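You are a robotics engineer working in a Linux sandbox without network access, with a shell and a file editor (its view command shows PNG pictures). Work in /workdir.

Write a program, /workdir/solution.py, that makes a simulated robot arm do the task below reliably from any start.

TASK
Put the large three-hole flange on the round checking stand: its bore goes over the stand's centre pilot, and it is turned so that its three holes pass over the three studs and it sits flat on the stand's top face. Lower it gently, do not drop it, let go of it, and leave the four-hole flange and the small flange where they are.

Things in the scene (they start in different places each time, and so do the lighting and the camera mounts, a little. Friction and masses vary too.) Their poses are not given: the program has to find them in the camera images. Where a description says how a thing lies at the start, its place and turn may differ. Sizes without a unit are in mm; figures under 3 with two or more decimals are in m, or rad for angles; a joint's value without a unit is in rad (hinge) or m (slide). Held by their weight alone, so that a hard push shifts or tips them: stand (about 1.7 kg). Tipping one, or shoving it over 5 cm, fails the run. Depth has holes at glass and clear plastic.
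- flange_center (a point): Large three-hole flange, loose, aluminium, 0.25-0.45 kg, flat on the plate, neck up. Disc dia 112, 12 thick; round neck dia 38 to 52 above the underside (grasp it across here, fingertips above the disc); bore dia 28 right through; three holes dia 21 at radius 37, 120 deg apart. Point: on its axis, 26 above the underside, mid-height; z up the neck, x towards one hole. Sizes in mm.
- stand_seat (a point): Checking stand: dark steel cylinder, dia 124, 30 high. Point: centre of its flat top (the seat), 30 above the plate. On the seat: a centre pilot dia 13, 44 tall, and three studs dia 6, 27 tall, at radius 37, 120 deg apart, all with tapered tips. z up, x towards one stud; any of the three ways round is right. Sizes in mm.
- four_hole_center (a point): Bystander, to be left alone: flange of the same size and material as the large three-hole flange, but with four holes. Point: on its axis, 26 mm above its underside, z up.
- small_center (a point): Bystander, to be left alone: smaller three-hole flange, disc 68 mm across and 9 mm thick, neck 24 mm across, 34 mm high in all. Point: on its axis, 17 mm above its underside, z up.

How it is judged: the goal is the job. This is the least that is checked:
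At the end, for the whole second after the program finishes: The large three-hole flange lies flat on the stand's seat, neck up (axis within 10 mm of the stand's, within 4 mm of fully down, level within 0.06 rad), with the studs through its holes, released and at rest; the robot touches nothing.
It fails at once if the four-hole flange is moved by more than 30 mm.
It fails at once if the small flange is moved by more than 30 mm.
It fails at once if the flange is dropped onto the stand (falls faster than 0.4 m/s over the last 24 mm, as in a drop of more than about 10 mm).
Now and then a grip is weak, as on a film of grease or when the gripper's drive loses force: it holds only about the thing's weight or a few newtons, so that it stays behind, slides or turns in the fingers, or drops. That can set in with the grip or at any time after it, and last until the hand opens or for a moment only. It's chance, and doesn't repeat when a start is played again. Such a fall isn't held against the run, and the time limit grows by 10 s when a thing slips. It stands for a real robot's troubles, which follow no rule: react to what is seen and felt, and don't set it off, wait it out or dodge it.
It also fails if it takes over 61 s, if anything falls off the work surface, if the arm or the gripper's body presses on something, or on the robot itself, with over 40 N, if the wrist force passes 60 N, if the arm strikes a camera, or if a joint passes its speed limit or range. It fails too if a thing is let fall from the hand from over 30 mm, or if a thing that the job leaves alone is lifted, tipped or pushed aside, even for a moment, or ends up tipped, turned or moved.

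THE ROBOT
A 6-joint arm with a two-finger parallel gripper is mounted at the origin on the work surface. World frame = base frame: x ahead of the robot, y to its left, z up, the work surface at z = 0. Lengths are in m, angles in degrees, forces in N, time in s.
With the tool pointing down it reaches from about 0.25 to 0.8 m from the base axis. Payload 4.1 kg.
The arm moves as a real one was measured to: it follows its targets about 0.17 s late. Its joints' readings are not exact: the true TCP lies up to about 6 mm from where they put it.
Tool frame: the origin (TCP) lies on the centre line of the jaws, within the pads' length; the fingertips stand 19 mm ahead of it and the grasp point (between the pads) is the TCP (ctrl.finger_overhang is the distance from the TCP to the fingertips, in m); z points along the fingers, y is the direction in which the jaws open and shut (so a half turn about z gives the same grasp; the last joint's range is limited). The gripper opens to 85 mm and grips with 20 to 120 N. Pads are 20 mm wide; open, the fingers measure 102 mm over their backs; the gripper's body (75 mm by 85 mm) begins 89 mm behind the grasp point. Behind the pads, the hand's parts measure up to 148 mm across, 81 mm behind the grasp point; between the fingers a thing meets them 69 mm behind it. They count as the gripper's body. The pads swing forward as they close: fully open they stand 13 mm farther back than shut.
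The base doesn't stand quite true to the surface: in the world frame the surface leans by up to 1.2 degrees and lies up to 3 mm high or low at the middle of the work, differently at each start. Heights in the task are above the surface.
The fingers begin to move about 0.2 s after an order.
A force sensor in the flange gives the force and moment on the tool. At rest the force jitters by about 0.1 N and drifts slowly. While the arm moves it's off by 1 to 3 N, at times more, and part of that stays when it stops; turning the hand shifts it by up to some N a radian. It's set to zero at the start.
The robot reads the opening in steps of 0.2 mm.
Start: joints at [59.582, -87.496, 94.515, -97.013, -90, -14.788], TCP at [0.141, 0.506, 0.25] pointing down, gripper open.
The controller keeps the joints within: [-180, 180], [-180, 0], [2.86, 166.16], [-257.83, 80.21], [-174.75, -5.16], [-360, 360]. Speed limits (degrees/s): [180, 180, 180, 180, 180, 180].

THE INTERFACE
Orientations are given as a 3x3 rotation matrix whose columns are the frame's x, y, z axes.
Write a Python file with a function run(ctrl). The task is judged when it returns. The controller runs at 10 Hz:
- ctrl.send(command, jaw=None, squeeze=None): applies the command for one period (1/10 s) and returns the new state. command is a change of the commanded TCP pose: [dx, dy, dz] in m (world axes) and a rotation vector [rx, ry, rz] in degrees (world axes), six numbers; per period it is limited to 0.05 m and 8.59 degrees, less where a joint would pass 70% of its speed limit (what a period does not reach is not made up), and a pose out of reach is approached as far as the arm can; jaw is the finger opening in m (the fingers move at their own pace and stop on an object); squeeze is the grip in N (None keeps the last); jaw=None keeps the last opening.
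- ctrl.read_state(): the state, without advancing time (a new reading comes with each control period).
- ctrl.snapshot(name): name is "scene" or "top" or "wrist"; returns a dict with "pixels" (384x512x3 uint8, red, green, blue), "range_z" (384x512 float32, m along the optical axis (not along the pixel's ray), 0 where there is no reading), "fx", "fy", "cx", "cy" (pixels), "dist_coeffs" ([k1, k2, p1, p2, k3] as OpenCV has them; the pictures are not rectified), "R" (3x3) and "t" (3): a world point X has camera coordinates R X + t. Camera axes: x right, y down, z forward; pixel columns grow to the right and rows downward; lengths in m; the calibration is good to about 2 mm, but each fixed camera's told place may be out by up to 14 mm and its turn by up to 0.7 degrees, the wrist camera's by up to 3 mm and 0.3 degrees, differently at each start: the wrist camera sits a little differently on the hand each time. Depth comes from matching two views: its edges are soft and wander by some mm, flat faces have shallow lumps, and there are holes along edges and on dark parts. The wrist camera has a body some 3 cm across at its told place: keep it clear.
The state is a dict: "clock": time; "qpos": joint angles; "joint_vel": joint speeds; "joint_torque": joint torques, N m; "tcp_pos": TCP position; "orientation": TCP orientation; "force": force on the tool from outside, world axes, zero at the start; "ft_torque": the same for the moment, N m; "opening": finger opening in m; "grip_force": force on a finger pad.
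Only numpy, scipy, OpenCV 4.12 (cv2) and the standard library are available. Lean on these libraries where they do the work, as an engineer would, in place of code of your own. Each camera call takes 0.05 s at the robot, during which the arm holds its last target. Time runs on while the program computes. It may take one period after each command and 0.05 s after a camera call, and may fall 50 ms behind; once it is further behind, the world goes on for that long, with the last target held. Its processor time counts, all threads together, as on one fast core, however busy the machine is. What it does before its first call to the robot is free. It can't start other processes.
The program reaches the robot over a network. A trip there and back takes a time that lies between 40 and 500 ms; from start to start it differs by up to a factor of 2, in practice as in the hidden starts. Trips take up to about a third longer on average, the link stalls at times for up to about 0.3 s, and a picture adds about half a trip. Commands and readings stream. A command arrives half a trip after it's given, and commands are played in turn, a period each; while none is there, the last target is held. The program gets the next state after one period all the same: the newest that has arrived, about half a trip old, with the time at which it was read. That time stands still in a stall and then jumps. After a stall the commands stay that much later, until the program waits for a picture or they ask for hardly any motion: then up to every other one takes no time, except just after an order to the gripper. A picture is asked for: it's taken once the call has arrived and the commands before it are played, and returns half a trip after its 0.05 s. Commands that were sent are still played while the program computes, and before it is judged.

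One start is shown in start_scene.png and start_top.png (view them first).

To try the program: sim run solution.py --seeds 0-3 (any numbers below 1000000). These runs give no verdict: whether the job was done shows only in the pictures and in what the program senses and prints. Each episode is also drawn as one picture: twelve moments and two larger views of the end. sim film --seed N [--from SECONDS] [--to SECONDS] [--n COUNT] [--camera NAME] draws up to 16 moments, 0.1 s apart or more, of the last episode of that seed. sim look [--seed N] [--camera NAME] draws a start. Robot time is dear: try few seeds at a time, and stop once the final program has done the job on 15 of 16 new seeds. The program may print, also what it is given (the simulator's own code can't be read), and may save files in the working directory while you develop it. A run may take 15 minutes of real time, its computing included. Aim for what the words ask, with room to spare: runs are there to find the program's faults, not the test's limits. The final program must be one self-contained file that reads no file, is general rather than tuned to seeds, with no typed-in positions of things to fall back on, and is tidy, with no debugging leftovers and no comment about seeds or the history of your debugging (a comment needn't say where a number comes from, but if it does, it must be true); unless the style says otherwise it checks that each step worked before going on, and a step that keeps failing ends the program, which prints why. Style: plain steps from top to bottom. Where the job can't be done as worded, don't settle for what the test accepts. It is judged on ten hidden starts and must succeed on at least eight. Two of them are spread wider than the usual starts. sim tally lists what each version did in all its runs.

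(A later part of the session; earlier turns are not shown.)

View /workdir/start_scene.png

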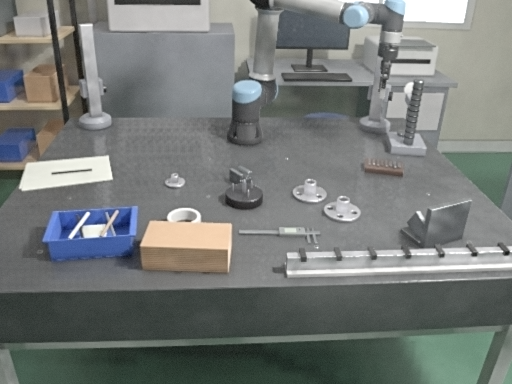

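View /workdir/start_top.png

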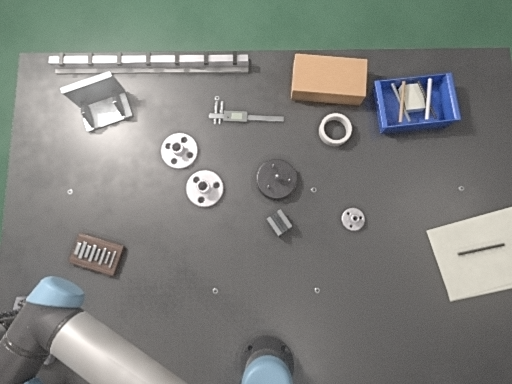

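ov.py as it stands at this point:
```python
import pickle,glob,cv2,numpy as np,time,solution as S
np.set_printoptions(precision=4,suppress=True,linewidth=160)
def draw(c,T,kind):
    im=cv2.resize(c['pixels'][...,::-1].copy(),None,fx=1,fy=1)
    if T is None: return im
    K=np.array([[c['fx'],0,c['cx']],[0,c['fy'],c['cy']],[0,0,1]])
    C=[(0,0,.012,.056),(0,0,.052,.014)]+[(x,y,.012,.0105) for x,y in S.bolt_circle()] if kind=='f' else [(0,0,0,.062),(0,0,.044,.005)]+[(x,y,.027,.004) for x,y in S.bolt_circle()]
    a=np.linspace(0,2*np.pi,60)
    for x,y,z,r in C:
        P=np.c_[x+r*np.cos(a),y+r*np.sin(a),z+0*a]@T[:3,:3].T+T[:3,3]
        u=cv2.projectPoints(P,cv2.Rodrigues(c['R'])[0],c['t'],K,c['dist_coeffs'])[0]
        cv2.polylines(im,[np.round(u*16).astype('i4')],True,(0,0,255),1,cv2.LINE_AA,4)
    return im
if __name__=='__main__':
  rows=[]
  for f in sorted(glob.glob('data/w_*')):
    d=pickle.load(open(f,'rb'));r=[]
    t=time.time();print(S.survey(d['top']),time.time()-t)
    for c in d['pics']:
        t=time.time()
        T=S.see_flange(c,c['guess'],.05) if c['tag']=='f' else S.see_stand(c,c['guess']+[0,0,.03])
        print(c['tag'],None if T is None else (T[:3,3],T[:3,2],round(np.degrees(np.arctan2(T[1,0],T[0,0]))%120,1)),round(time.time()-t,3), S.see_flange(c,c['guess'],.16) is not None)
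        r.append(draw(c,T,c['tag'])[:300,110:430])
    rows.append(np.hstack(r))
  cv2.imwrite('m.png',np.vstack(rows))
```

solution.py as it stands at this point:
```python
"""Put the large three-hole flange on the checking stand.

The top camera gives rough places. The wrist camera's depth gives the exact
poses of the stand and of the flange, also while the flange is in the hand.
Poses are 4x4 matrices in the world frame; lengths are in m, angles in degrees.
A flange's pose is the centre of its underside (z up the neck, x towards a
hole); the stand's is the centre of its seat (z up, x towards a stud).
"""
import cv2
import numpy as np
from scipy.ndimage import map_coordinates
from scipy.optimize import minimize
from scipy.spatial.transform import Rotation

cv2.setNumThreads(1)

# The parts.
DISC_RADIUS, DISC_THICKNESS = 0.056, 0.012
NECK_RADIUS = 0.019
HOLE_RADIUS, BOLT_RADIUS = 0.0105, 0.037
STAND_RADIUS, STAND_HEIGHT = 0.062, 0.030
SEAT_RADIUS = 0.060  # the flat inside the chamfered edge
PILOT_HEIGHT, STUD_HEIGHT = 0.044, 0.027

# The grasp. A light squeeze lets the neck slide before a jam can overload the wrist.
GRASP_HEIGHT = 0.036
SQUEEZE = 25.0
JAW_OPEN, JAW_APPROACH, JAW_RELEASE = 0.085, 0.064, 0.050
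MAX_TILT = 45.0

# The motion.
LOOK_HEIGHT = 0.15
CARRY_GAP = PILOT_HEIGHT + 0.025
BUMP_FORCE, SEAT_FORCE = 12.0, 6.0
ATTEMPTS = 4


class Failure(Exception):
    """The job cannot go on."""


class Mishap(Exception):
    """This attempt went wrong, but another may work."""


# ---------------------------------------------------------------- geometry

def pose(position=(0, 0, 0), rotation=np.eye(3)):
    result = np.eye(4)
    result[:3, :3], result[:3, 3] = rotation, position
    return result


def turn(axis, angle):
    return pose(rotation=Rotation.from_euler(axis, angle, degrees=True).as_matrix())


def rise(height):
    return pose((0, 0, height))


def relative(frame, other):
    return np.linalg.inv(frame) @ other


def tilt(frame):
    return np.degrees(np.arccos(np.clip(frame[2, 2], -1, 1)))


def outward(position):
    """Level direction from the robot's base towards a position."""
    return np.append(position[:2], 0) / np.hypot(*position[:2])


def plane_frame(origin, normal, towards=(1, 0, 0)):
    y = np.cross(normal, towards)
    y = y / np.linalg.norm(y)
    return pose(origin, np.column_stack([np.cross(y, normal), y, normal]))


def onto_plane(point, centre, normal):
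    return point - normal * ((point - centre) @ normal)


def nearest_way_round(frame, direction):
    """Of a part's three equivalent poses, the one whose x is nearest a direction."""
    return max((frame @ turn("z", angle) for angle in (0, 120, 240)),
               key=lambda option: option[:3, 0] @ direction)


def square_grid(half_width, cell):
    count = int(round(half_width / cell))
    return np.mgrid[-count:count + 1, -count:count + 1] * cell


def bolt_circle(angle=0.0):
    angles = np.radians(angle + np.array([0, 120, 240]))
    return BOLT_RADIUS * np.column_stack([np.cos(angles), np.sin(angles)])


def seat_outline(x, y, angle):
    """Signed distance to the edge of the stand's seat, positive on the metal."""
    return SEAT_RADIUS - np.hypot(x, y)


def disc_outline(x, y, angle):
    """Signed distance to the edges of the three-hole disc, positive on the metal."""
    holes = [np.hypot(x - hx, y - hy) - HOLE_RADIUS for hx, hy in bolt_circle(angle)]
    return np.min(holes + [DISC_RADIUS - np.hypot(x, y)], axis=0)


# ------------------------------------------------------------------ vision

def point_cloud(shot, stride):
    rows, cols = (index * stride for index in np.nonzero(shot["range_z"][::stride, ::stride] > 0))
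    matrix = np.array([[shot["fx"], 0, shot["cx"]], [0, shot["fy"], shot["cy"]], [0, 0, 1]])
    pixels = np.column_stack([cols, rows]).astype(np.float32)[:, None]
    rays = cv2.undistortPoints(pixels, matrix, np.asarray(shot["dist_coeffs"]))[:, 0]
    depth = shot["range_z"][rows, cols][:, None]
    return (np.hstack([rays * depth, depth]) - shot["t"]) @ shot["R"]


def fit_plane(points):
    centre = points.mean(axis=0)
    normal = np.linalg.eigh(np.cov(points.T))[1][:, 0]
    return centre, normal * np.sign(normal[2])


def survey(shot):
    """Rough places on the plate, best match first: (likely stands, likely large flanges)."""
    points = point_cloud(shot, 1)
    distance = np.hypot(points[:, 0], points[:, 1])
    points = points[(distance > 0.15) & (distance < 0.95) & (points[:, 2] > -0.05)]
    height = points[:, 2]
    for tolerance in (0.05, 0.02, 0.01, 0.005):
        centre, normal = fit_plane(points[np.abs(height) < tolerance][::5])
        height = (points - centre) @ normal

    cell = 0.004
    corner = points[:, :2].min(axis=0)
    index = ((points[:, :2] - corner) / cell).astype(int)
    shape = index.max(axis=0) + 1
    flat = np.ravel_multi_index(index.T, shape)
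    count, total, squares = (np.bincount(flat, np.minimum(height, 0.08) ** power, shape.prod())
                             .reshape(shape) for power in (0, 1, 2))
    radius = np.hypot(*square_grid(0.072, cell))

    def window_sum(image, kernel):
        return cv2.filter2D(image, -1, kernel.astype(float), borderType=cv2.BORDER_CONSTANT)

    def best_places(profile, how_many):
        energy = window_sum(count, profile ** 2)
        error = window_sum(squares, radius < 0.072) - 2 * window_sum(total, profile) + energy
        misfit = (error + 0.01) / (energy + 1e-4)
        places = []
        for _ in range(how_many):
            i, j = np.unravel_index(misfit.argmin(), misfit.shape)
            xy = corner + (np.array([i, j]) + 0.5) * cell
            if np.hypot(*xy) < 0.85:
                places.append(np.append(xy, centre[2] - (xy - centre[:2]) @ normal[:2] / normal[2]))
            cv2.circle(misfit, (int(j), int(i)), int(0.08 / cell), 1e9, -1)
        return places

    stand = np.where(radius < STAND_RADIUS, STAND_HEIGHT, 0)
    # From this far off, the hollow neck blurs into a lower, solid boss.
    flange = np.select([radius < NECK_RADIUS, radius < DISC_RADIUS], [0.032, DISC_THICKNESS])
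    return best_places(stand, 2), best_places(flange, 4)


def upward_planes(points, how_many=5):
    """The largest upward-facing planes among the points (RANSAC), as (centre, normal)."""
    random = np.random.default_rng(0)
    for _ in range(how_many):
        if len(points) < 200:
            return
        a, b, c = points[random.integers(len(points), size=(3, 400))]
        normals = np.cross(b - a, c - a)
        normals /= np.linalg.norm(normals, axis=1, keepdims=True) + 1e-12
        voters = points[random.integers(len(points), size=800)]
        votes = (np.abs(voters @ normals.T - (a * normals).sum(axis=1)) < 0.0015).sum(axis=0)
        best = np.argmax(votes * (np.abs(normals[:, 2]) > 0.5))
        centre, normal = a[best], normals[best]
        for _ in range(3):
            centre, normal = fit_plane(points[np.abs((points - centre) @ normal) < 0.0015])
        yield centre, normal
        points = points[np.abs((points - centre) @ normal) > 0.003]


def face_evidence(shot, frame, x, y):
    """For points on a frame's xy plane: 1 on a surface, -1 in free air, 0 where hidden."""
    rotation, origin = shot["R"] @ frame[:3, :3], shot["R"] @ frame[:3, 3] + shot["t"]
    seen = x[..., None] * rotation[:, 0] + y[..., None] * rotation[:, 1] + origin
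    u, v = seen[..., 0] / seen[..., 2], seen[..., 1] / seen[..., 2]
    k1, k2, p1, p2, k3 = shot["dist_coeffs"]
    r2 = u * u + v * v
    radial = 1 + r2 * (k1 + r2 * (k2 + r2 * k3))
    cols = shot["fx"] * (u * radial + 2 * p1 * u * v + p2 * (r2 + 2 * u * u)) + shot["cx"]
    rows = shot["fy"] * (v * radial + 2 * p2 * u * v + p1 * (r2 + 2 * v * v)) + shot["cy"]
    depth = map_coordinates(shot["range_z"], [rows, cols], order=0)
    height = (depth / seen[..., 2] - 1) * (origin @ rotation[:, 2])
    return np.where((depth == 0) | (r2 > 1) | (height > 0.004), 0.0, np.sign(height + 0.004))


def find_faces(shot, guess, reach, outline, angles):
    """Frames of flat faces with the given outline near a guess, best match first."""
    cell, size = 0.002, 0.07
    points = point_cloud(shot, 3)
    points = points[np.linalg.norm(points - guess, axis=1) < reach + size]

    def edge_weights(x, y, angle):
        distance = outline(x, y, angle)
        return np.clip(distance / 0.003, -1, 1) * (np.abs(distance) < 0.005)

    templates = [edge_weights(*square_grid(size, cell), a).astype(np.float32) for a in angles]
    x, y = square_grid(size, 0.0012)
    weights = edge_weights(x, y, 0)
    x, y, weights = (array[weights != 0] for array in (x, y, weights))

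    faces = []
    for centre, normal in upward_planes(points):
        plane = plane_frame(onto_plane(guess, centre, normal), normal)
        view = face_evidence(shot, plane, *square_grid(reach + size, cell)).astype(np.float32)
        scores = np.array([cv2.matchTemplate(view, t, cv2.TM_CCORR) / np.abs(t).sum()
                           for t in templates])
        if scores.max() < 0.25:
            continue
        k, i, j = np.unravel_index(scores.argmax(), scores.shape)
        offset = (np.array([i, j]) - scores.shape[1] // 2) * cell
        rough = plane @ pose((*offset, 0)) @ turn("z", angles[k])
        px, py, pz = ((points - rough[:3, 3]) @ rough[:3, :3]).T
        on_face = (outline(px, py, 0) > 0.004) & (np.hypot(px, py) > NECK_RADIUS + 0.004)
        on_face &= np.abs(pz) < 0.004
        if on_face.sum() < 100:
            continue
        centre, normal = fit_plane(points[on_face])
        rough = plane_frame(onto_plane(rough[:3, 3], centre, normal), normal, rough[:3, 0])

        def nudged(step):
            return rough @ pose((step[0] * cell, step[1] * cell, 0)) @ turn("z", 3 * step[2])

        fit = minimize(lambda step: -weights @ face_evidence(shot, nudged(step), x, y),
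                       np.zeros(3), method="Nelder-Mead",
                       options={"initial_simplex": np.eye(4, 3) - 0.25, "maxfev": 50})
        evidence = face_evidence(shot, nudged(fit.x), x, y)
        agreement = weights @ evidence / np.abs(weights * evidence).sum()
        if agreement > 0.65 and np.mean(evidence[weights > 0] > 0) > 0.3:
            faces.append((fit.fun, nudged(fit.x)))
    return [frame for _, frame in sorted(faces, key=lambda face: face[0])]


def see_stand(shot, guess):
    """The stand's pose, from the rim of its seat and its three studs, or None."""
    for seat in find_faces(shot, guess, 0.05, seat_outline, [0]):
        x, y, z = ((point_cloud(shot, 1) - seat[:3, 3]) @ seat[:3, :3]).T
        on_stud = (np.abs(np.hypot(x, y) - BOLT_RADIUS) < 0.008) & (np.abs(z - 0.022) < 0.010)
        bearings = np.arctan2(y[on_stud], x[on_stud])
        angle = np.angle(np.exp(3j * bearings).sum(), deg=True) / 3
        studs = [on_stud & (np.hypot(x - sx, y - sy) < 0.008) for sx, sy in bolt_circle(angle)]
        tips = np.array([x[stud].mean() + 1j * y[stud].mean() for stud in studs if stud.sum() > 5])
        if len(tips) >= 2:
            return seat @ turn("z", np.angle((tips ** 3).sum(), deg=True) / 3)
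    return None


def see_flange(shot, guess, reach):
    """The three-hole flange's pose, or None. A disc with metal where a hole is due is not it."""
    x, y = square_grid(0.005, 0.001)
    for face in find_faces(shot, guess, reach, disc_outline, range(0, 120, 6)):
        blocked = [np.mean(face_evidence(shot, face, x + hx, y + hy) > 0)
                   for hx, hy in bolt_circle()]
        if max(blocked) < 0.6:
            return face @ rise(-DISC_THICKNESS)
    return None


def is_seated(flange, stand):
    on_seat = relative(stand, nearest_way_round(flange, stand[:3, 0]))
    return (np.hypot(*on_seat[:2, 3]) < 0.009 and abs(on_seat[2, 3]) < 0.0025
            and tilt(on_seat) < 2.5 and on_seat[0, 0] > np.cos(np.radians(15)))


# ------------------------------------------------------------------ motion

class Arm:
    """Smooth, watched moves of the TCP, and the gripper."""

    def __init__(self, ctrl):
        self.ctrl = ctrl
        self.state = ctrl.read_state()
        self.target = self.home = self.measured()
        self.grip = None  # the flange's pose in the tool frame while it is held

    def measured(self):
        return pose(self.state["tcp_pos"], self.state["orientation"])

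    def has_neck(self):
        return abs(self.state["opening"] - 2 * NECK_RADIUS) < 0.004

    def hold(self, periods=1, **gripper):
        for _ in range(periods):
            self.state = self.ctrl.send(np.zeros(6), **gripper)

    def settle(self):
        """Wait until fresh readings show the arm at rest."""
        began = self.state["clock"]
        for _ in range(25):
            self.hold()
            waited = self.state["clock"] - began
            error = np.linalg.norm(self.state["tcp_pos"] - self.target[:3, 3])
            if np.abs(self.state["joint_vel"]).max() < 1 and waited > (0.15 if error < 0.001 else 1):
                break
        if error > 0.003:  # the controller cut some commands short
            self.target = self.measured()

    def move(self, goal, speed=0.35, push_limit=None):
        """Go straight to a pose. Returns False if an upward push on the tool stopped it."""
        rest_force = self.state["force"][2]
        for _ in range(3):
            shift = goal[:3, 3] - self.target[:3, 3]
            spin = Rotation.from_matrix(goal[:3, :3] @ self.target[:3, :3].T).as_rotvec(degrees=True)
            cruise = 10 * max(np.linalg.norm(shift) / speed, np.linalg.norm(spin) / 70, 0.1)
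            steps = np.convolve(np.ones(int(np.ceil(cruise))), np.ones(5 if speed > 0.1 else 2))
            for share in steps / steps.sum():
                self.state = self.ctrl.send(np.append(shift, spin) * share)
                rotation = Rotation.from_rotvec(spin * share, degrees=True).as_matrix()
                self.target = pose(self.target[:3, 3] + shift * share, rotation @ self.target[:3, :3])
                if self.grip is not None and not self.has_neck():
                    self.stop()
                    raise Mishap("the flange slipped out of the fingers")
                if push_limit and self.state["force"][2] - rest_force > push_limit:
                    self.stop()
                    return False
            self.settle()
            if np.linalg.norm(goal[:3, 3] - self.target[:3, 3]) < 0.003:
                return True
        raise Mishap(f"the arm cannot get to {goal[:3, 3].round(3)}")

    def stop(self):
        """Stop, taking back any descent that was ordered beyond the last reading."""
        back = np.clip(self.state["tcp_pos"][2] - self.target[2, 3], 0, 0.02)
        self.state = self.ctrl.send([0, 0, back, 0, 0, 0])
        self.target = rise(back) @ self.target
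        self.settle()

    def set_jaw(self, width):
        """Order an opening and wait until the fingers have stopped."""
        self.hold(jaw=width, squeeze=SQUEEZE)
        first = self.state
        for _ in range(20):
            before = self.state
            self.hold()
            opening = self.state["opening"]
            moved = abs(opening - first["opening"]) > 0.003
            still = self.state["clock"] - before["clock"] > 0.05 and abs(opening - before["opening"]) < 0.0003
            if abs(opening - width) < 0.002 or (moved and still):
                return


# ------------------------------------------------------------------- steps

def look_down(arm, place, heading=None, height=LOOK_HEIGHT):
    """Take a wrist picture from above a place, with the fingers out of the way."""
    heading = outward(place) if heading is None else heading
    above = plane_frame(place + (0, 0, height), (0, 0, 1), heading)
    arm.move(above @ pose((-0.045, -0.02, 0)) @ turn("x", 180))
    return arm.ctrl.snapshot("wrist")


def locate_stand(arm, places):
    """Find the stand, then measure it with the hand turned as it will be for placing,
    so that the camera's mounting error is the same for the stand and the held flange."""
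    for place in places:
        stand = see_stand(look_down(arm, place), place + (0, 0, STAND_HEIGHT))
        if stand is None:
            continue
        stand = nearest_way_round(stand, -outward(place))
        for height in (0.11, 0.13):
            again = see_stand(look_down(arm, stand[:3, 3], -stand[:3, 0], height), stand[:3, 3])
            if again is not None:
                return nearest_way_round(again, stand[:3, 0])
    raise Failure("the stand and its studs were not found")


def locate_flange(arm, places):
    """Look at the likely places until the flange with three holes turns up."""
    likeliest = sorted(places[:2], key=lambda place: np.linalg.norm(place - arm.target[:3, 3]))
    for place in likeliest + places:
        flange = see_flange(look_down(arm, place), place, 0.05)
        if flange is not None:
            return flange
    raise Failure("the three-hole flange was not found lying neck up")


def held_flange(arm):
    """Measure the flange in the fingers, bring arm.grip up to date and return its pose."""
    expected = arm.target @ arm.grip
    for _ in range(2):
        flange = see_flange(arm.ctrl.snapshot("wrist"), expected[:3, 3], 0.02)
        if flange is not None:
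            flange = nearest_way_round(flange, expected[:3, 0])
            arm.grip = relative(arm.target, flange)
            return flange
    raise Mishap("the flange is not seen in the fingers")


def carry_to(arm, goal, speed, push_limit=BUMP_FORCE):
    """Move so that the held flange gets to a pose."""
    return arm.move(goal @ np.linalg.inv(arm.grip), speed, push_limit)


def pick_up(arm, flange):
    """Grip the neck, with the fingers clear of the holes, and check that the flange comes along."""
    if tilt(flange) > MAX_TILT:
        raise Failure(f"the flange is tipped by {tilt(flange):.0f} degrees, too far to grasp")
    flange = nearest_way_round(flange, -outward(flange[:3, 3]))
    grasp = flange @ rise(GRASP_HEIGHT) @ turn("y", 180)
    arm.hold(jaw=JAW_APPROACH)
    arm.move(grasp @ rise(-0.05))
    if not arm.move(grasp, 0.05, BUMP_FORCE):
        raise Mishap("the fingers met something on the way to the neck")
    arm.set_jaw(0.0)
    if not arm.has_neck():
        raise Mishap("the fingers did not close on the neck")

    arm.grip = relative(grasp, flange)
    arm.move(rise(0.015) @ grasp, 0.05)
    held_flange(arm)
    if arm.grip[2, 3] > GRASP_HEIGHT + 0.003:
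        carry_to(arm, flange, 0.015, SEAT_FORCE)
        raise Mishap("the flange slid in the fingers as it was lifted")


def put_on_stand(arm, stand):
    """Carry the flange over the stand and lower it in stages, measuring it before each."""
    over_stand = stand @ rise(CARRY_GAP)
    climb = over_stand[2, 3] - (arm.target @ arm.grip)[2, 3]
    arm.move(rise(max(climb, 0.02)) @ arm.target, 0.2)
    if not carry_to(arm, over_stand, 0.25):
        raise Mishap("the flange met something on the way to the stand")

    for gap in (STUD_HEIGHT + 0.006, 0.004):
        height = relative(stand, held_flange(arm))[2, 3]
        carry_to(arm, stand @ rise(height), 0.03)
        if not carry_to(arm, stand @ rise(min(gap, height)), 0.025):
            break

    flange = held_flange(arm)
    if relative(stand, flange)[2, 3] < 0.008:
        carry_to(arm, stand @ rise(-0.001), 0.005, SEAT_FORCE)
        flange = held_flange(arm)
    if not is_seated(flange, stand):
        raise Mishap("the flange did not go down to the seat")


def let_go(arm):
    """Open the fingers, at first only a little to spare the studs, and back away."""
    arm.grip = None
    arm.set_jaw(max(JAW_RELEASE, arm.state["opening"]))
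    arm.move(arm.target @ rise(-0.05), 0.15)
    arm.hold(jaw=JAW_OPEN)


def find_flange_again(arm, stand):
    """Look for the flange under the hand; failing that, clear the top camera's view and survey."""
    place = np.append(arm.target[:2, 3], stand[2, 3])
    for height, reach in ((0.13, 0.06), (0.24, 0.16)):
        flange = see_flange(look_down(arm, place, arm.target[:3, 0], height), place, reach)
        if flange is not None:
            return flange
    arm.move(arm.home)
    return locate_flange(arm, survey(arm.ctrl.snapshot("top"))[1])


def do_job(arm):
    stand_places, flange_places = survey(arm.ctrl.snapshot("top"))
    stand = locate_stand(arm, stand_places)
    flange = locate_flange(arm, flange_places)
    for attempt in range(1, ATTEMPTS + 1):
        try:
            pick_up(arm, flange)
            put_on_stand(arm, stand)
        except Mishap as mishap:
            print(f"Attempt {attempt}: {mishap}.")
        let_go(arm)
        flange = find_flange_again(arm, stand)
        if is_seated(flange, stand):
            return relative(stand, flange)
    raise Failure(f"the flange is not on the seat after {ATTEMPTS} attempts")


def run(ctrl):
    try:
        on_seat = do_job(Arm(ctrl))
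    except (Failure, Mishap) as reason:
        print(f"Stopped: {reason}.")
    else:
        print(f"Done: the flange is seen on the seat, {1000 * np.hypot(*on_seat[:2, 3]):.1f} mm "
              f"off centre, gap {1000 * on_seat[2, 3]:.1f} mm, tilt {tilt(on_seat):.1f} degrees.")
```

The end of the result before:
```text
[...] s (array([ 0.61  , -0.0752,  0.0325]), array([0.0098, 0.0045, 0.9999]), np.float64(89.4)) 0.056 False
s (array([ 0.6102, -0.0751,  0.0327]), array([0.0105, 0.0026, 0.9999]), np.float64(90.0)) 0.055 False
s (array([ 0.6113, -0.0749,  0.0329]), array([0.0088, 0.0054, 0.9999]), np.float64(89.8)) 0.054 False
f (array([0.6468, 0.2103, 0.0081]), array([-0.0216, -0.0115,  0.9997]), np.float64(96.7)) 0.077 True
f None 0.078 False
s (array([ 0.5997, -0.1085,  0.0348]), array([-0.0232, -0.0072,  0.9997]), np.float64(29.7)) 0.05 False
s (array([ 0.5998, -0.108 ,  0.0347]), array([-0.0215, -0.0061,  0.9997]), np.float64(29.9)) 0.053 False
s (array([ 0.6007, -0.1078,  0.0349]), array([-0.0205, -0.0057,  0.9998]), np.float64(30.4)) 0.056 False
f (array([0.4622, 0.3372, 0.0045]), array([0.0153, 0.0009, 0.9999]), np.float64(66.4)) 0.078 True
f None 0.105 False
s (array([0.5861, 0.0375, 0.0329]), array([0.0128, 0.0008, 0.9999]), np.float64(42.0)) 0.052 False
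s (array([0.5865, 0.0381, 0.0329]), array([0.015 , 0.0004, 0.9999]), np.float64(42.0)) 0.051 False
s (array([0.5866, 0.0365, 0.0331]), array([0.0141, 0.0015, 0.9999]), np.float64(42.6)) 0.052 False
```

```bash
cd /workdir; cat > wrap.txt <<'E'

import pickle
np.set_printoptions(precision=1,suppress=True,linewidth=160)
_run=run;_L=[];_P=[];_A=[]
class _C:
    def __init__(s,c): s.c=c;s.id=None
    def read_state(s): return s.c.read_state()
    def send(s,*a,**k):
        r=s.c.send(*a,**k);_L.append((np.array(a[0]),r));return r
    def snapshot(s,n):
        r=s.c.snapshot(n)
        if s.id is None: s.id=int(r['pixels'].sum())%100000
        return r
_sf=see_flange
def see_flange(shot,g,r):
    T=_sf(shot,g,r);_P.append((shot,g,r,T))
    if r>.02: print('%.1f see'%_L[-1][1]['clock'],r,None if T is None else (T[:3,3]*1000,round(tilt(T),1)))
    return T
_ls=locate_stand
def locate_stand(*a):
    T=_ls(*a);_A.append(T);print('%.1f stand'%_L[-1][1]['clock'],T[:3,3]*1000);return T
_hf=held_flange
def held_flange(arm):
    T=_hf(arm);e=lambda M:Rotation.from_matrix(M[:3,:3]).as_rotvec(degrees=True);o=relative(_A[-1],T)
    print('%.1f held'%arm.state['clock'],arm.grip[:3,3]*1000,e(arm.grip@turn('y',180)),'on stand',o[:3,3]*1000,e(o),'F',arm.state['force'],'open %.1f grip %.0f'%(arm.state['opening']*1000,arm.state['grip_force']));return T
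def run(ctrl):
    c=_C(ctrl)
    try: _run(c)
    finally:
        print('id',c.id);pickle.dump(dict(log=_L,pics=_P,stand=_A),open('/workdir/data/r_%d.pkl'%c.id,'wb'))
E
cat solution.py wrap.txt > dev.py; sim run dev.py --seeds 1-2
```

```text
seed 1: ran (55.07 s, 0.66 s of it while the program computed)
  peaks (forces smoothed over 0.04 s; joint_speed as a share of its limit): {'wrist_N': 14.17, 'joint_speed': 0.3}
  printed:
    4.6 stand [586.6  38.1  31.9]
    6.5 see 0.05 (array([609.8, 297.9,  -0.9]), np.float64(4.2))
    Attempt 1: the flange is not seen in the fingers.
    15.0 see 0.06 (array([609.4, 299.8,  -0.8]), np.float64(3.6))
    Attempt 2: the flange is not seen in the fingers.
    23.6 see 0.06 (array([608.8, 300.8,  -0.2]), np.float64(3.0))
    Attempt 3: the flange is not seen in the fingers.
    32.5 see 0.06 None
    34.2 see 0.16 (array([462.6, 336.5,   5.4]), np.float64(0.9))
    39.2 held [ 0.5 -1.2 37.4] [ 0.3 -0.1 -0.9] on stand [ 211.4 -245.6  -14.5] [ 0.  -0.5 25.3] F [-6.3  0.  -3.4] open 36.2 grip 25
    43.1 held [ 0.5 -1.1 37.3] [ 0.3 -0.2 -1.7] on stand [-0.1  0.1 69. ] [-0.  -0.   0.8] F [-8.7  1.8 -3.5] open 36.2 grip 25
    46.0 held [ 0.4 -0.9 37.3] [ 0.3 -0.1 -1.2] on stand [ 0.2  0.2 33. ] [-0.   0.  -0.5] F [-8.4  1.5 -3. ] open 36.2 grip 25
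    48.4 held [ 0.6 -1.  37.2] [ 0.4 -0.2 -0.9] on stand [-0.2 -0.1  4.1] [-0.  -0.  -0.3] F [-8.3  1.6 -3.2] open 36.2 grip 25
    50.1 held [ 0.5 -1.  36.9] [ 0.3 -0.5 -1. ] on stand [0.1 0.1 1.2] [ 0.1 -0.4  0.1] F [-7.4  1.2  6.9] open 36.2 grip 26
    53.3 see 0.06 (array([586. ,  38.7,  32.9]), np.float64(0.8))
    Done: the flange is seen on the seat, 0.9 mm off centre, gap 1.0 mm, tilt 0.3 degrees.
    id 70032
seed 2: ran (37.78 s, 0.18 s of it while the program computed)
  peaks (forces smoothed over 0.04 s; joint_speed as a share of its limit): {'wrist_N': 6.95, 'joint_speed': 0.34}
  printed:
    5.4 stand [646.9 -50.6  33.8]
    7.5 see 0.05 (array([ 426.3, -229.2,   -0.9]), np.float64(0.8))
    12.7 held [-0.5  1.3 50.9] [-0.   0.1 -0.5] on stand [284.   28.6 -31.3] [ -0.   -0.2 -83. ] F [-3.9 -0.7 -1.1] open 36.6 grip 12
    Attempt 1: the flange slid in the fingers as it was lifted.
    16.7 see 0.06 (array([ 425.4, -229. ,   -1. ]), np.float64(0.8))
    21.8 held [ 1.   1.5 36.5] [-0.1 -0.1 -0.1] on stand [284.6  29.7 -16.9] [ -0.1  -0.3 -82.8] F [-3.9 -0.2 -2.8] open 36.2 grip 25
    25.6 held [ 0.9  1.3 36.6] [-0.  -0.1  0.3] on stand [ 0.2 -0.2 68.9] [-0.1  0.  -0.3] F [-1.5 -1.4 -2.7] open 36.2 grip 25
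    28.4 held [ 1.   1.5 36.6] [-0.  -0.2 -0.3] on stand [-0.1  0.1 33. ] [-0.  -0.1  0.5] F [-1.  -1.2 -2.4] open 36.2 grip 25
    31.0 held [ 1.3  1.2 36.6] [ 0.  -0.  -0.2] on stand [-0.3 -0.3  3.9] [-0.1  0.1 -0.1] F [-1.3 -1.2 -2.7] open 36.2 grip 25
    32.7 held [ 1.   1.7 35.8] [ 0.1 -0.  -0.5] on stand [ 0.3  0.5 -0.1] [-0.   0.   0.3] F [-2.1 -1.   3.1] open 36.2 grip 26
    36.0 see 0.06 (array([646.3, -51.5,  33.7]), np.float64(0.8))
    Done: the flange is seen on the seat, 1.1 mm off centre, gap -0.1 mm, tilt 0.1 degrees.
    id 14852
seed 1 drawn, picture: /workdir/pics/film_9_1.png
seed 2 drawn, picture: /workdir/pics/film_9_2.png
2 run
```

```bash
cd /workdir; cat > ov2.py <<'E'
import sys
from ov import *
d=pickle.load(open(f'data/r_{sys.argv[1]}.pkl','rb'))
idx=[int(a) for a in sys.argv[2:]] or range(len(d['pics']))
r=[]
for i in idx:
    c,g,re,T=d['pics'][i];z=c['range_z'];zc=(c['R']@g+c['t'])[2]
    im=cv2.applyColorMap(np.clip((z-zc+.07)/.14*255,0,255).astype('u1'),cv2.COLORMAP_TURBO);im[z==0]=0
    r.append(np.vstack([draw(c,T,'f'),im]))
cv2.imwrite('m.png',np.hstack(r));print(len(d['pics']))
E
python3 ov2.py 70032 0 12 15 16
```

View /workdir/m.png

View /workdir/pics/film_9_2.png

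```text
17
```

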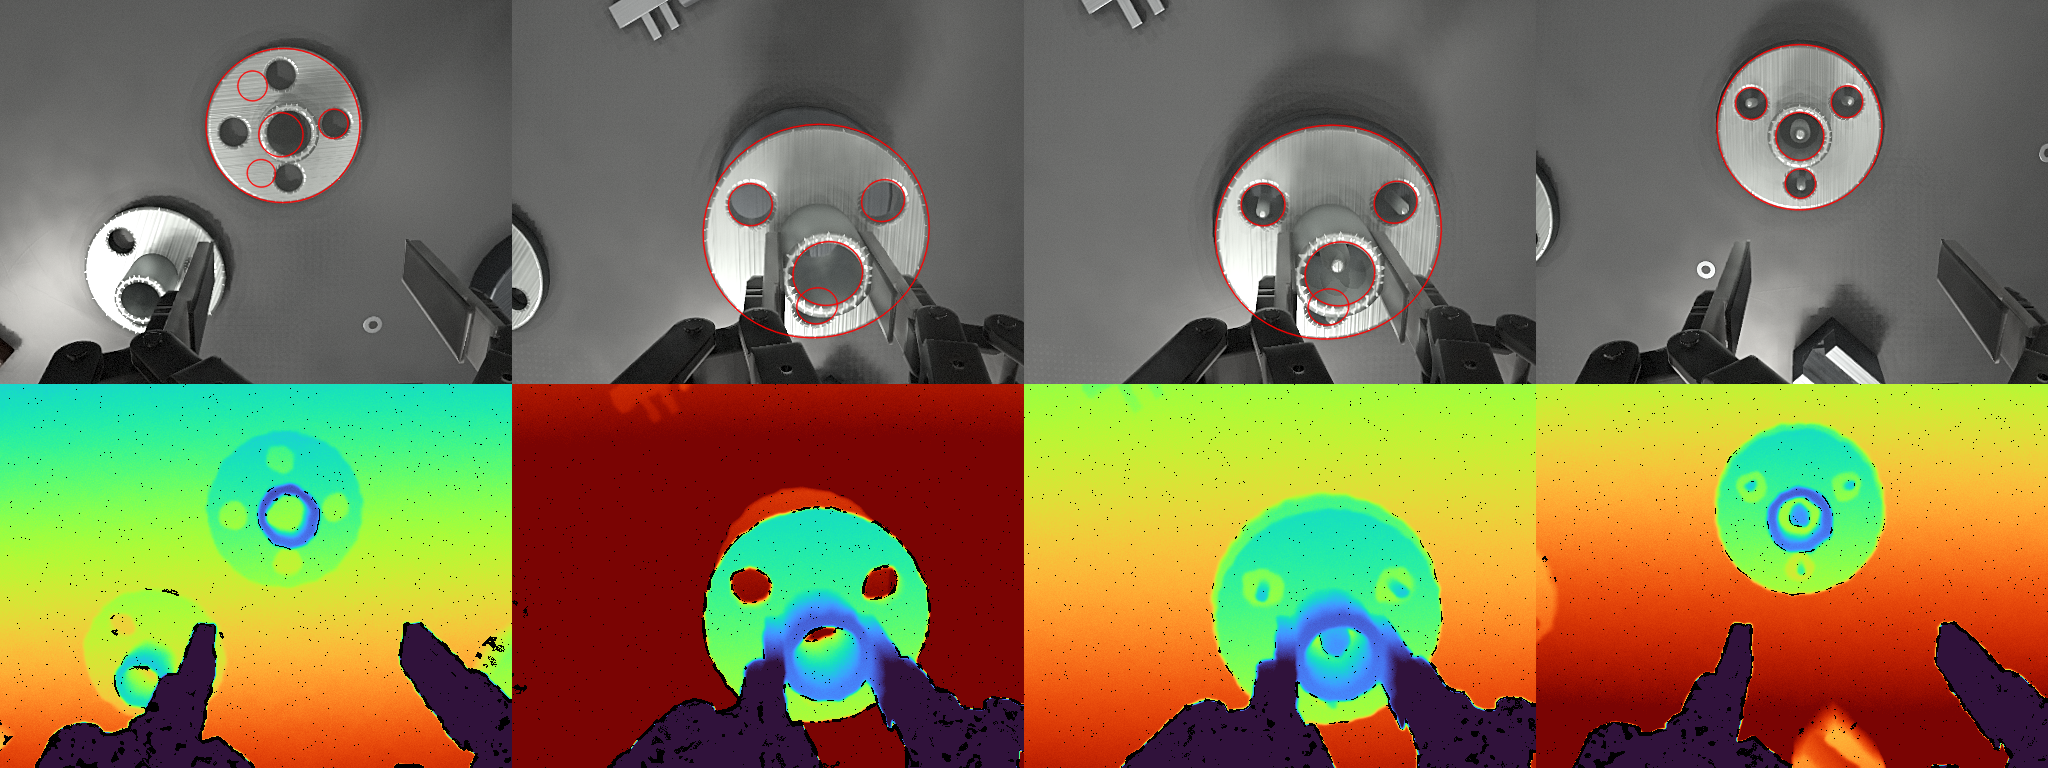

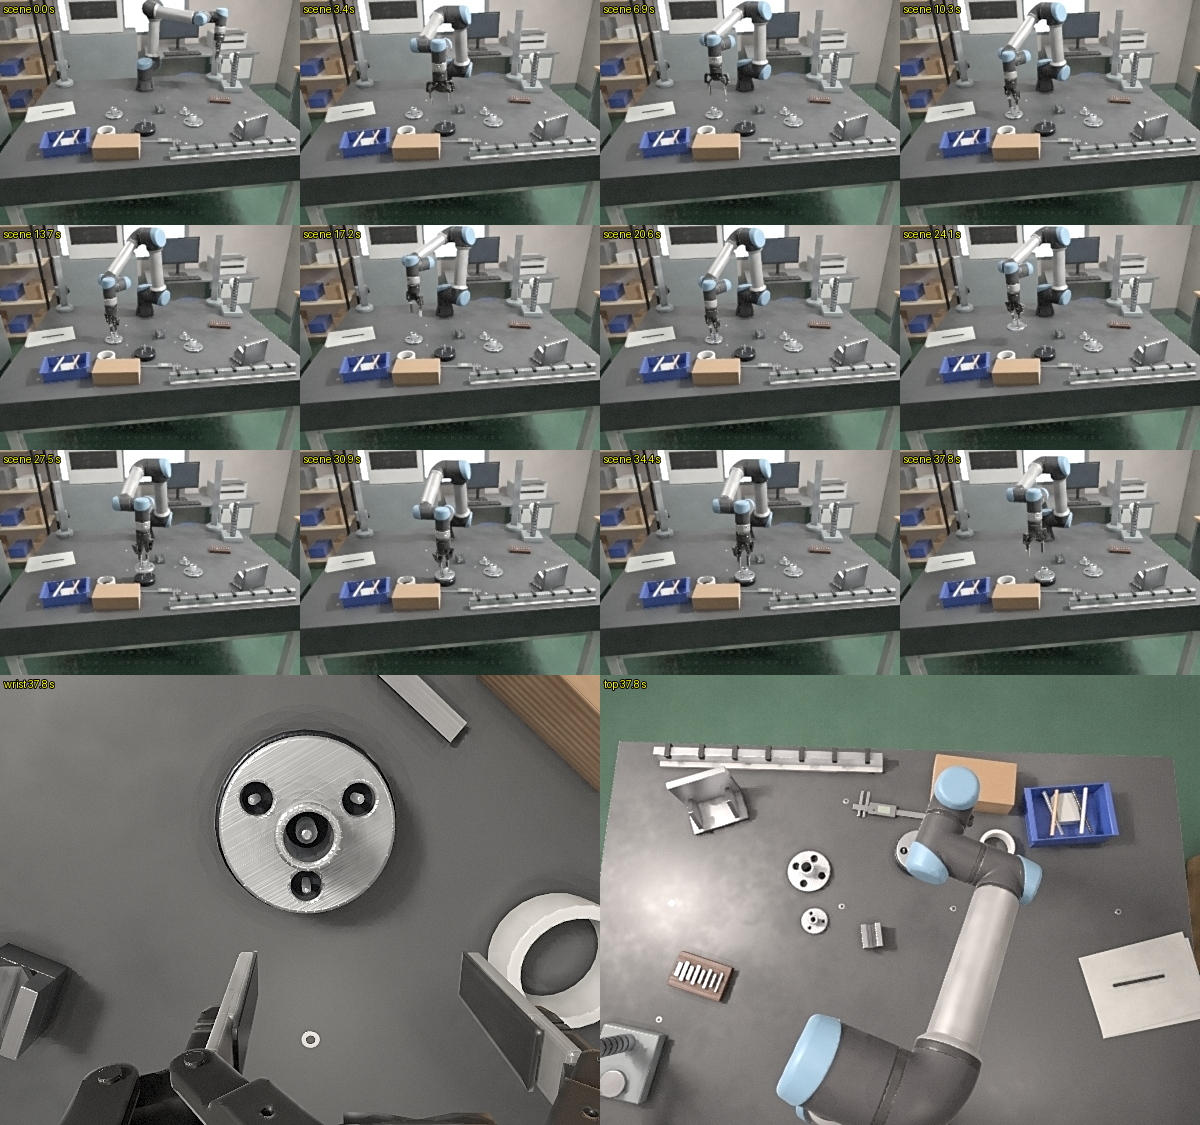

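```bash
cd /workdir; python3 - <<'E'
s=open('solution.py').read()
def between(a,b,new):
    global s
    i=s.index(a);j=s.index(b,i);s=s[:i]+new+s[j:]
def rep(a,b):
    global s
    assert a in s,a
    s=s.replace(a,b)
between('        rough = plane @ pose((*offset, 0))','        def nudged','''        rough = level_on_face(points, plane @ pose((*offset, 0)) @ turn("z", angles[k]), outline)
        if rough is None:
            continue

''')
rep('def find_faces','''def level_on_face(points, frame, outline):
    """Lay a frame on the surface inside its outline. None if that surface is not flat."""
    x, y, z = ((points - frame[:3, 3]) @ frame[:3, :3]).T
    face = points[(outline(x, y, 0) > 0.004) & (np.hypot(x, y) > NECK_RADIUS + 0.004)
                  & (np.abs(z) < 0.015)]
    for centre, normal in upward_planes(face, 1):
        if np.mean(np.abs((face - centre) @ normal) < 0.002) > 0.65:
            return plane_frame(onto_plane(frame[:3, 3], centre, normal), normal, frame[:3, 0])
    return None


def find_faces''')
between('def see_flange','def is_seated','''def see_flange(shot, guess, reach):
    """The three-hole flange's pose, or None. To tell it from the four-hole flange, two of its
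    holes must be seen open, none may show metal, and the metal between them must be whole."""
    x, y = square_grid(0.008, 0.001)
    ring = np.abs(np.hypot(x, y) - 0.006) < 0.002  # leaves out a stud in the hole's middle
    x, y = x[ring], y[ring]
    between = np.vstack([bolt_circle(angle) for angle in range(26, 95, 2)]).T
    for face in find_faces(shot, guess, reach, disc_outline, range(0, 120, 6)):
        holes = np.array([face_evidence(shot, face, x + hx, y + hy) for hx, hy in bolt_circle()])
        seen_open, seen_shut = np.mean(holes < 0, axis=1), np.mean(holes > 0, axis=1)
        stray_holes = np.mean(face_evidence(shot, face, *between) < 0)
        if np.median(seen_open) > 0.3 and seen_shut.max() < 0.6 and stray_holes < 0.1:
            return face @ rise(-DISC_THICKNESS)
    return None


''')
rep("CARRY_GAP = PILOT_HEIGHT + 0.025","CARRY_GAP = PILOT_HEIGHT + 0.028  # clears the pilot even if the neck has slid in the fingers")
rep("2 * NECK_RADIUS) < 0.004","2 * NECK_RADIUS) < 0.005")
rep('Returns False if an upward push on the tool stopped it.','Returns False if a change in the vertical force stopped it.')
rep('self.state["force"][2] - rest_force > push_limit','abs(self.state["force"][2] - rest_force) > push_limit')
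rep('push_limit','force_limit')
between('def locate_stand','def locate_flange','''def measure_stand(arm, stand):
    """Measure the stand with the hand turned as it will be for placing, so that the camera's
    mounting error is the same for the stand and for the held flange. None if it is not seen."""
    for height in (0.11, 0.13):
        seen = see_stand(look_down(arm, stand[:3, 3], -stand[:3, 0], height), stand[:3, 3])
        if seen is not None:
            return nearest_way_round(seen, stand[:3, 0])
    raise Failure("the stand's studs could not be measured")


def locate_stand(arm, places):
    """Look at the likely places until the stand turns up."""
    for place in places * 2:
        stand = see_stand(look_down(arm, place), place + (0, 0, STAND_HEIGHT))
        if stand is not None:
            return measure_stand(arm, nearest_way_round(stand, -outward(place)))
    raise Failure("the stand was not found")


'''.replace(" None if it is not seen.",""))
between('    arm.grip = relative(grasp, flange)','    for gap in','''    arm.grip = relative(grasp, flange)


def lift(arm, flange, stand):
    """Lift the flange off its place and up to carrying height. If it slides, set it back down."""
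    for climb, speed in ((0.015, 0.05), (max(stand[2, 3] + CARRY_GAP - flange[2, 3], 0.03), 0.15)):
        if not carry_to(arm, rise(climb) @ flange, speed):
            trouble = "the flange caught on something as it was lifted"
        elif held_flange(arm)[2, 3] < flange[2, 3] + climb - 0.004:
            trouble = "the flange slid in the fingers as it was lifted"
        else:
            continue
        set_down(arm, flange)
        raise Mishap(trouble)


def set_down(arm, spot):
    """Lower the held flange to a resting pose below it, slowly at the end."""
    if (arm.target @ arm.grip)[2, 3] > spot[2, 3] + 0.04:
        carry_to(arm, rise(0.035) @ spot, 0.1)
    if carry_to(arm, spot, 0.02, SEAT_FORCE):
        carry_to(arm, rise(-0.001) @ spot, 0.005, SEAT_FORCE)
    arm.grip = None


def put_on_stand(arm, stand):
    """Carry the flange over the stand and lower it in stages, measuring it before each."""
    if not carry_to(arm, stand @ rise(CARRY_GAP), 0.25):
        raise Mishap("the flange met something on the way to the stand")

''')
rep('''did not close on the neck")

''','''did not close on the neck")
''')
rep('def pick_up(arm, flange):\n    """Grip the neck, with the fingers clear of the holes, and check that the flange comes along."""','def grip_neck(arm, flange):\n    """Grip the neck so that the fingers stand between the holes and the camera sees two."""')
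rep('def let_go','''def put_back(arm, spot, stand):
    """If the flange is still in the hand, return it to its first place on the plate."""
    if arm.grip is None or not arm.has_neck():
        return
    level = stand[2, 3] + CARRY_GAP
    spot = nearest_way_round(spot, -outward(spot[:3, 3]))
    try:
        for flange in (arm.target @ arm.grip, spot):
            if not carry_to(arm, rise(level - flange[2, 3]) @ flange, 0.15):
                raise Failure("the flange is stuck and cannot be put back")
        set_down(arm, spot)
    except Mishap as mishap:
        print(f"While putting it back: {mishap}.")


def let_go''')
between('def do_job','def run','''def do_job(arm):
    stand_places, flange_places = survey(arm.ctrl.snapshot("top"))
    stand = locate_stand(arm, stand_places)
    flange = first_place = locate_flange(arm, flange_places)
    for attempt in range(1, ATTEMPTS + 1):
        try:
            grip_neck(arm, flange)
            lift(arm, flange, stand)
            put_on_stand(arm, stand)
        except Mishap as mishap:
            print(f"Attempt {attempt}: {mishap}.")
            near_stand = distance_across(arm.target, stand) < 0.15
            put_back(arm, first_place, stand)
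        else:
            near_stand = True
        let_go(arm)
        flange = find_flange_again(arm, stand)
        if is_seated(flange, stand):
            return relative(stand, flange)
        if near_stand and distance_across(flange, stand) > STAND_RADIUS + DISC_RADIUS:
            stand = measure_stand(arm, stand)  # it may have been knocked
    raise Failure(f"the flange is not on the seat after {ATTEMPTS} attempts")


''')
rep('def outward','''def distance_across(frame, other):
    return np.linalg.norm(frame[:2, 3] - other[:2, 3])


def outward''')
open('solution.py','w').write(s)
E
cat > stress.py <<'E'
from ov import *
rng=np.random.default_rng(1)
items=[]
for f in sorted(glob.glob('data/w_*')):
    for c in pickle.load(open(f,'rb'))['pics']: items.append((f,c,c['guess']+[0,0,.03*(c['tag']=='s')],.05,c['tag']))
for f in sorted(glob.glob('data/r_*')):
    for c,g,r,T in pickle.load(open(f,'rb'))['pics']: items.append((f,c,g,r,'f'))
for f,c,g,r,k in items:
    o=[]
    for i in range(12):
        gg=g+rng.uniform(-1,1,3)*r*.4
        T=S.see_flange(c,gg,r) if k=='f' else S.see_stand(c,gg)
        if T is not None:o.append(np.r_[T[:3,3]*1000,S.tilt(T),np.degrees(np.arctan2(T[1,0],T[0,0]))%120])
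    print(f,k,r,len(o),(np.mean(o,0).round(1),np.ptp(o,axis=0).round(1)) if o else '')
E
python3 stress.py
```

```text
data/w_14852.pkl f 0.05 0 
data/w_14852.pkl f 0.05 12 (array([ 426.3, -230.7,   -0.9,    0.6,   10.7]), array([0.4, 0.3, 0. , 0. , 1.3]))
data/w_14852.pkl s 0.05 12 (array([645.6, -49.6,  33.7,   0.9,  93.7]), array([0.4, 0.4, 0.2, 0.4, 0.1]))
data/w_14852.pkl s 0.05 12 (array([646.1, -49. ,  33.7,   0.8,  93.7]), array([0.5, 0.5, 0. , 0. , 0. ]))
data/w_14852.pkl s 0.05 12 (array([647.8, -49.8,  33.8,   0.9,  93.3]), array([0.4, 0.3, 0.1, 0.1, 0. ]))
data/w_26604.pkl f 0.05 0 
data/w_26604.pkl f 0.05 12 (array([550.5, 223.1,   1.8,   0.7,  79. ]), array([0.1, 0.2, 0. , 0.1, 0.2]))
data/w_26604.pkl s 0.05 12 (array([610. , -75.4,  32.4,   0.6,  89.4]), array([0.3, 0.5, 0.2, 0.3, 0. ]))
data/w_26604.pkl s 0.05 12 (array([610.3, -75.1,  32.6,   0.6,  90. ]), array([0.5, 0.7, 0.2, 0.3, 0. ]))
data/w_26604.pkl s 0.05 12 (array([611.4, -74.9,  32.9,   0.6,  89.8]), array([0.5, 0.3, 0. , 0. , 0. ]))
data/w_53961.pkl f 0.05 12 (array([646.6, 210.2,   8. ,   1.4,  97.2]), array([0.3, 0.3, 0. , 0. , 0.7]))
data/w_53961.pkl f 0.05 0 
data/w_53961.pkl s 0.05 12 (array([ 599.5, -108.4,   34.7,    1.4,   29.7]), array([0.6, 0.3, 0.2, 0.5, 0. ]))
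data/w_53961.pkl s 0.05 12 (array([ 599.9, -108. ,   34.7,    1.4,   29.9]), array([0.6, 0.4, 0.3, 0.4, 0. ]))
data/w_53961.pkl s 0.05 12 (array([ 600.5, -107.7,   34.8,    1.2,   30.5]), array([0.6, 0.2, 0. , 0.1, 0.1]))
data/w_70032.pkl f 0.05 12 (array([462.2, 337.2,   4.5,   0.9,  66.5]), array([0.1, 0.2, 0. , 0. , 0.6]))
data/w_70032.pkl f 0.05 0 
data/w_70032.pkl s 0.05 12 (array([586.2,  37.7,  32.8,   0.7,  42. ]), array([0.2, 0.4, 0.1, 0.1, 0. ]))
data/w_70032.pkl s 0.05 12 (array([586.6,  37.7,  32.9,   0.8,  42. ]), array([0.3, 0.3, 0. , 0.1, 0. ]))
data/w_70032.pkl s 0.05 12 (array([586.6,  36.4,  33.1,   0.8,  42.6]), array([0.3, 0.4, 0.1, 0. , 0.1]))
data/r_14852.pkl f 0.05 12 (array([ 426. , -229.1,   -0.9,    0.7,   10.1]), array([0.4, 0.6, 0.1, 0.1, 1.4]))
data/r_14852.pkl f 0.02 12 (array([ 424.9, -229.7,   -0.9,    0.7,   10.7]), array([0.5, 0.4, 0. , 0. , 1.5]))
data/r_14852.pkl f 0.06 12 (array([ 425.3, -229. ,   -1. ,    0.8,   10.2]), array([0.3, 0.6, 0. , 0. , 1.3]))
data/r_14852.pkl f 0.02 12 (array([ 424.8, -230.8,   13.4,    0.7,   10.5]), array([0.3, 0.3, 0. , 0. , 0.4]))
data/r_14852.pkl f 0.02 12 (array([646.2, -51.3, 102.6,   0.9,  93.1]), array([0.3, 0.6, 0. , 0.1, 1.5]))
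data/r_14852.pkl f 0.02 12 (array([646.8, -51. ,  66.7,   0.7,  93.9]), array([0.4, 0.5, 0. , 0. , 1.3]))
data/r_14852.pkl f 0.02 12 (array([646.7, -50.7,  37.7,   1. ,  92.8]), array([0.4, 0.5, 0. , 0. , 0.8]))
data/r_14852.pkl f 0.02 12 (array([646.9, -51.1,  33.5,   0.8,  93.1]), array([0.5, 0.3, 0. , 0. , 1.4]))
data/r_14852.pkl f 0.06 12 (array([646.4, -51.5,  33.7,   0.8,  92.6]), array([0.4, 0.3, 0.1, 0.1, 0.9]))
data/r_70032.pkl f 0.05 0 
data/r_70032.pkl f 0.02 0 
data/r_70032.pkl f 0.02 0 
data/r_70032.pkl f 0.06 0 
data/r_70032.pkl f 0.02 0 
data/r_70032.pkl f 0.02 0 
data/r_70032.pkl f 0.06 0 
data/r_70032.pkl f 0.02 0 
data/r_70032.pkl f 0.02 0 
data/r_70032.pkl f 0.06 0 
data/r_70032.pkl f 0.16 5 (array([462.6, 336.4,   5.3,   0.8,  66.3]), array([0.3, 0.4, 0. , 0.1, 1.4]))
data/r_70032.pkl f 0.02 12 (array([463. , 337.6,  18.9,   1. ,  67.1]), array([0.2, 0.5, 0. , 0. , 0.9]))
data/r_70032.pkl f 0.02 12 (array([587.3,  37.9, 100.9,   0.4,  42. ]), array([0.5, 0.4, 0. , 0. , 1.2]))
data/r_70032.pkl f 0.02 12 (array([586.8,  37.9,  64.9,   0.4,  41.3]), array([0.5, 0.3, 0. , 0. , 0.3]))
data/r_70032.pkl f 0.02 12 (array([586.9,  38. ,  36. ,   0.5,  41.6]), array([0.5, 0.6, 0. , 0. , 1.1]))
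data/r_70032.pkl f 0.02 12 (array([586.8,  38.1,  33. ,   0.7,  41.7]), array([0.4, 0.6, 0. , 0. , 0.9]))
data/r_70032.pkl f 0.06 12 (array([586. ,  38.7,  32.9,   0.8,  41.7]), array([0.1, 0.2, 0. , 0. , 0.6]))
```

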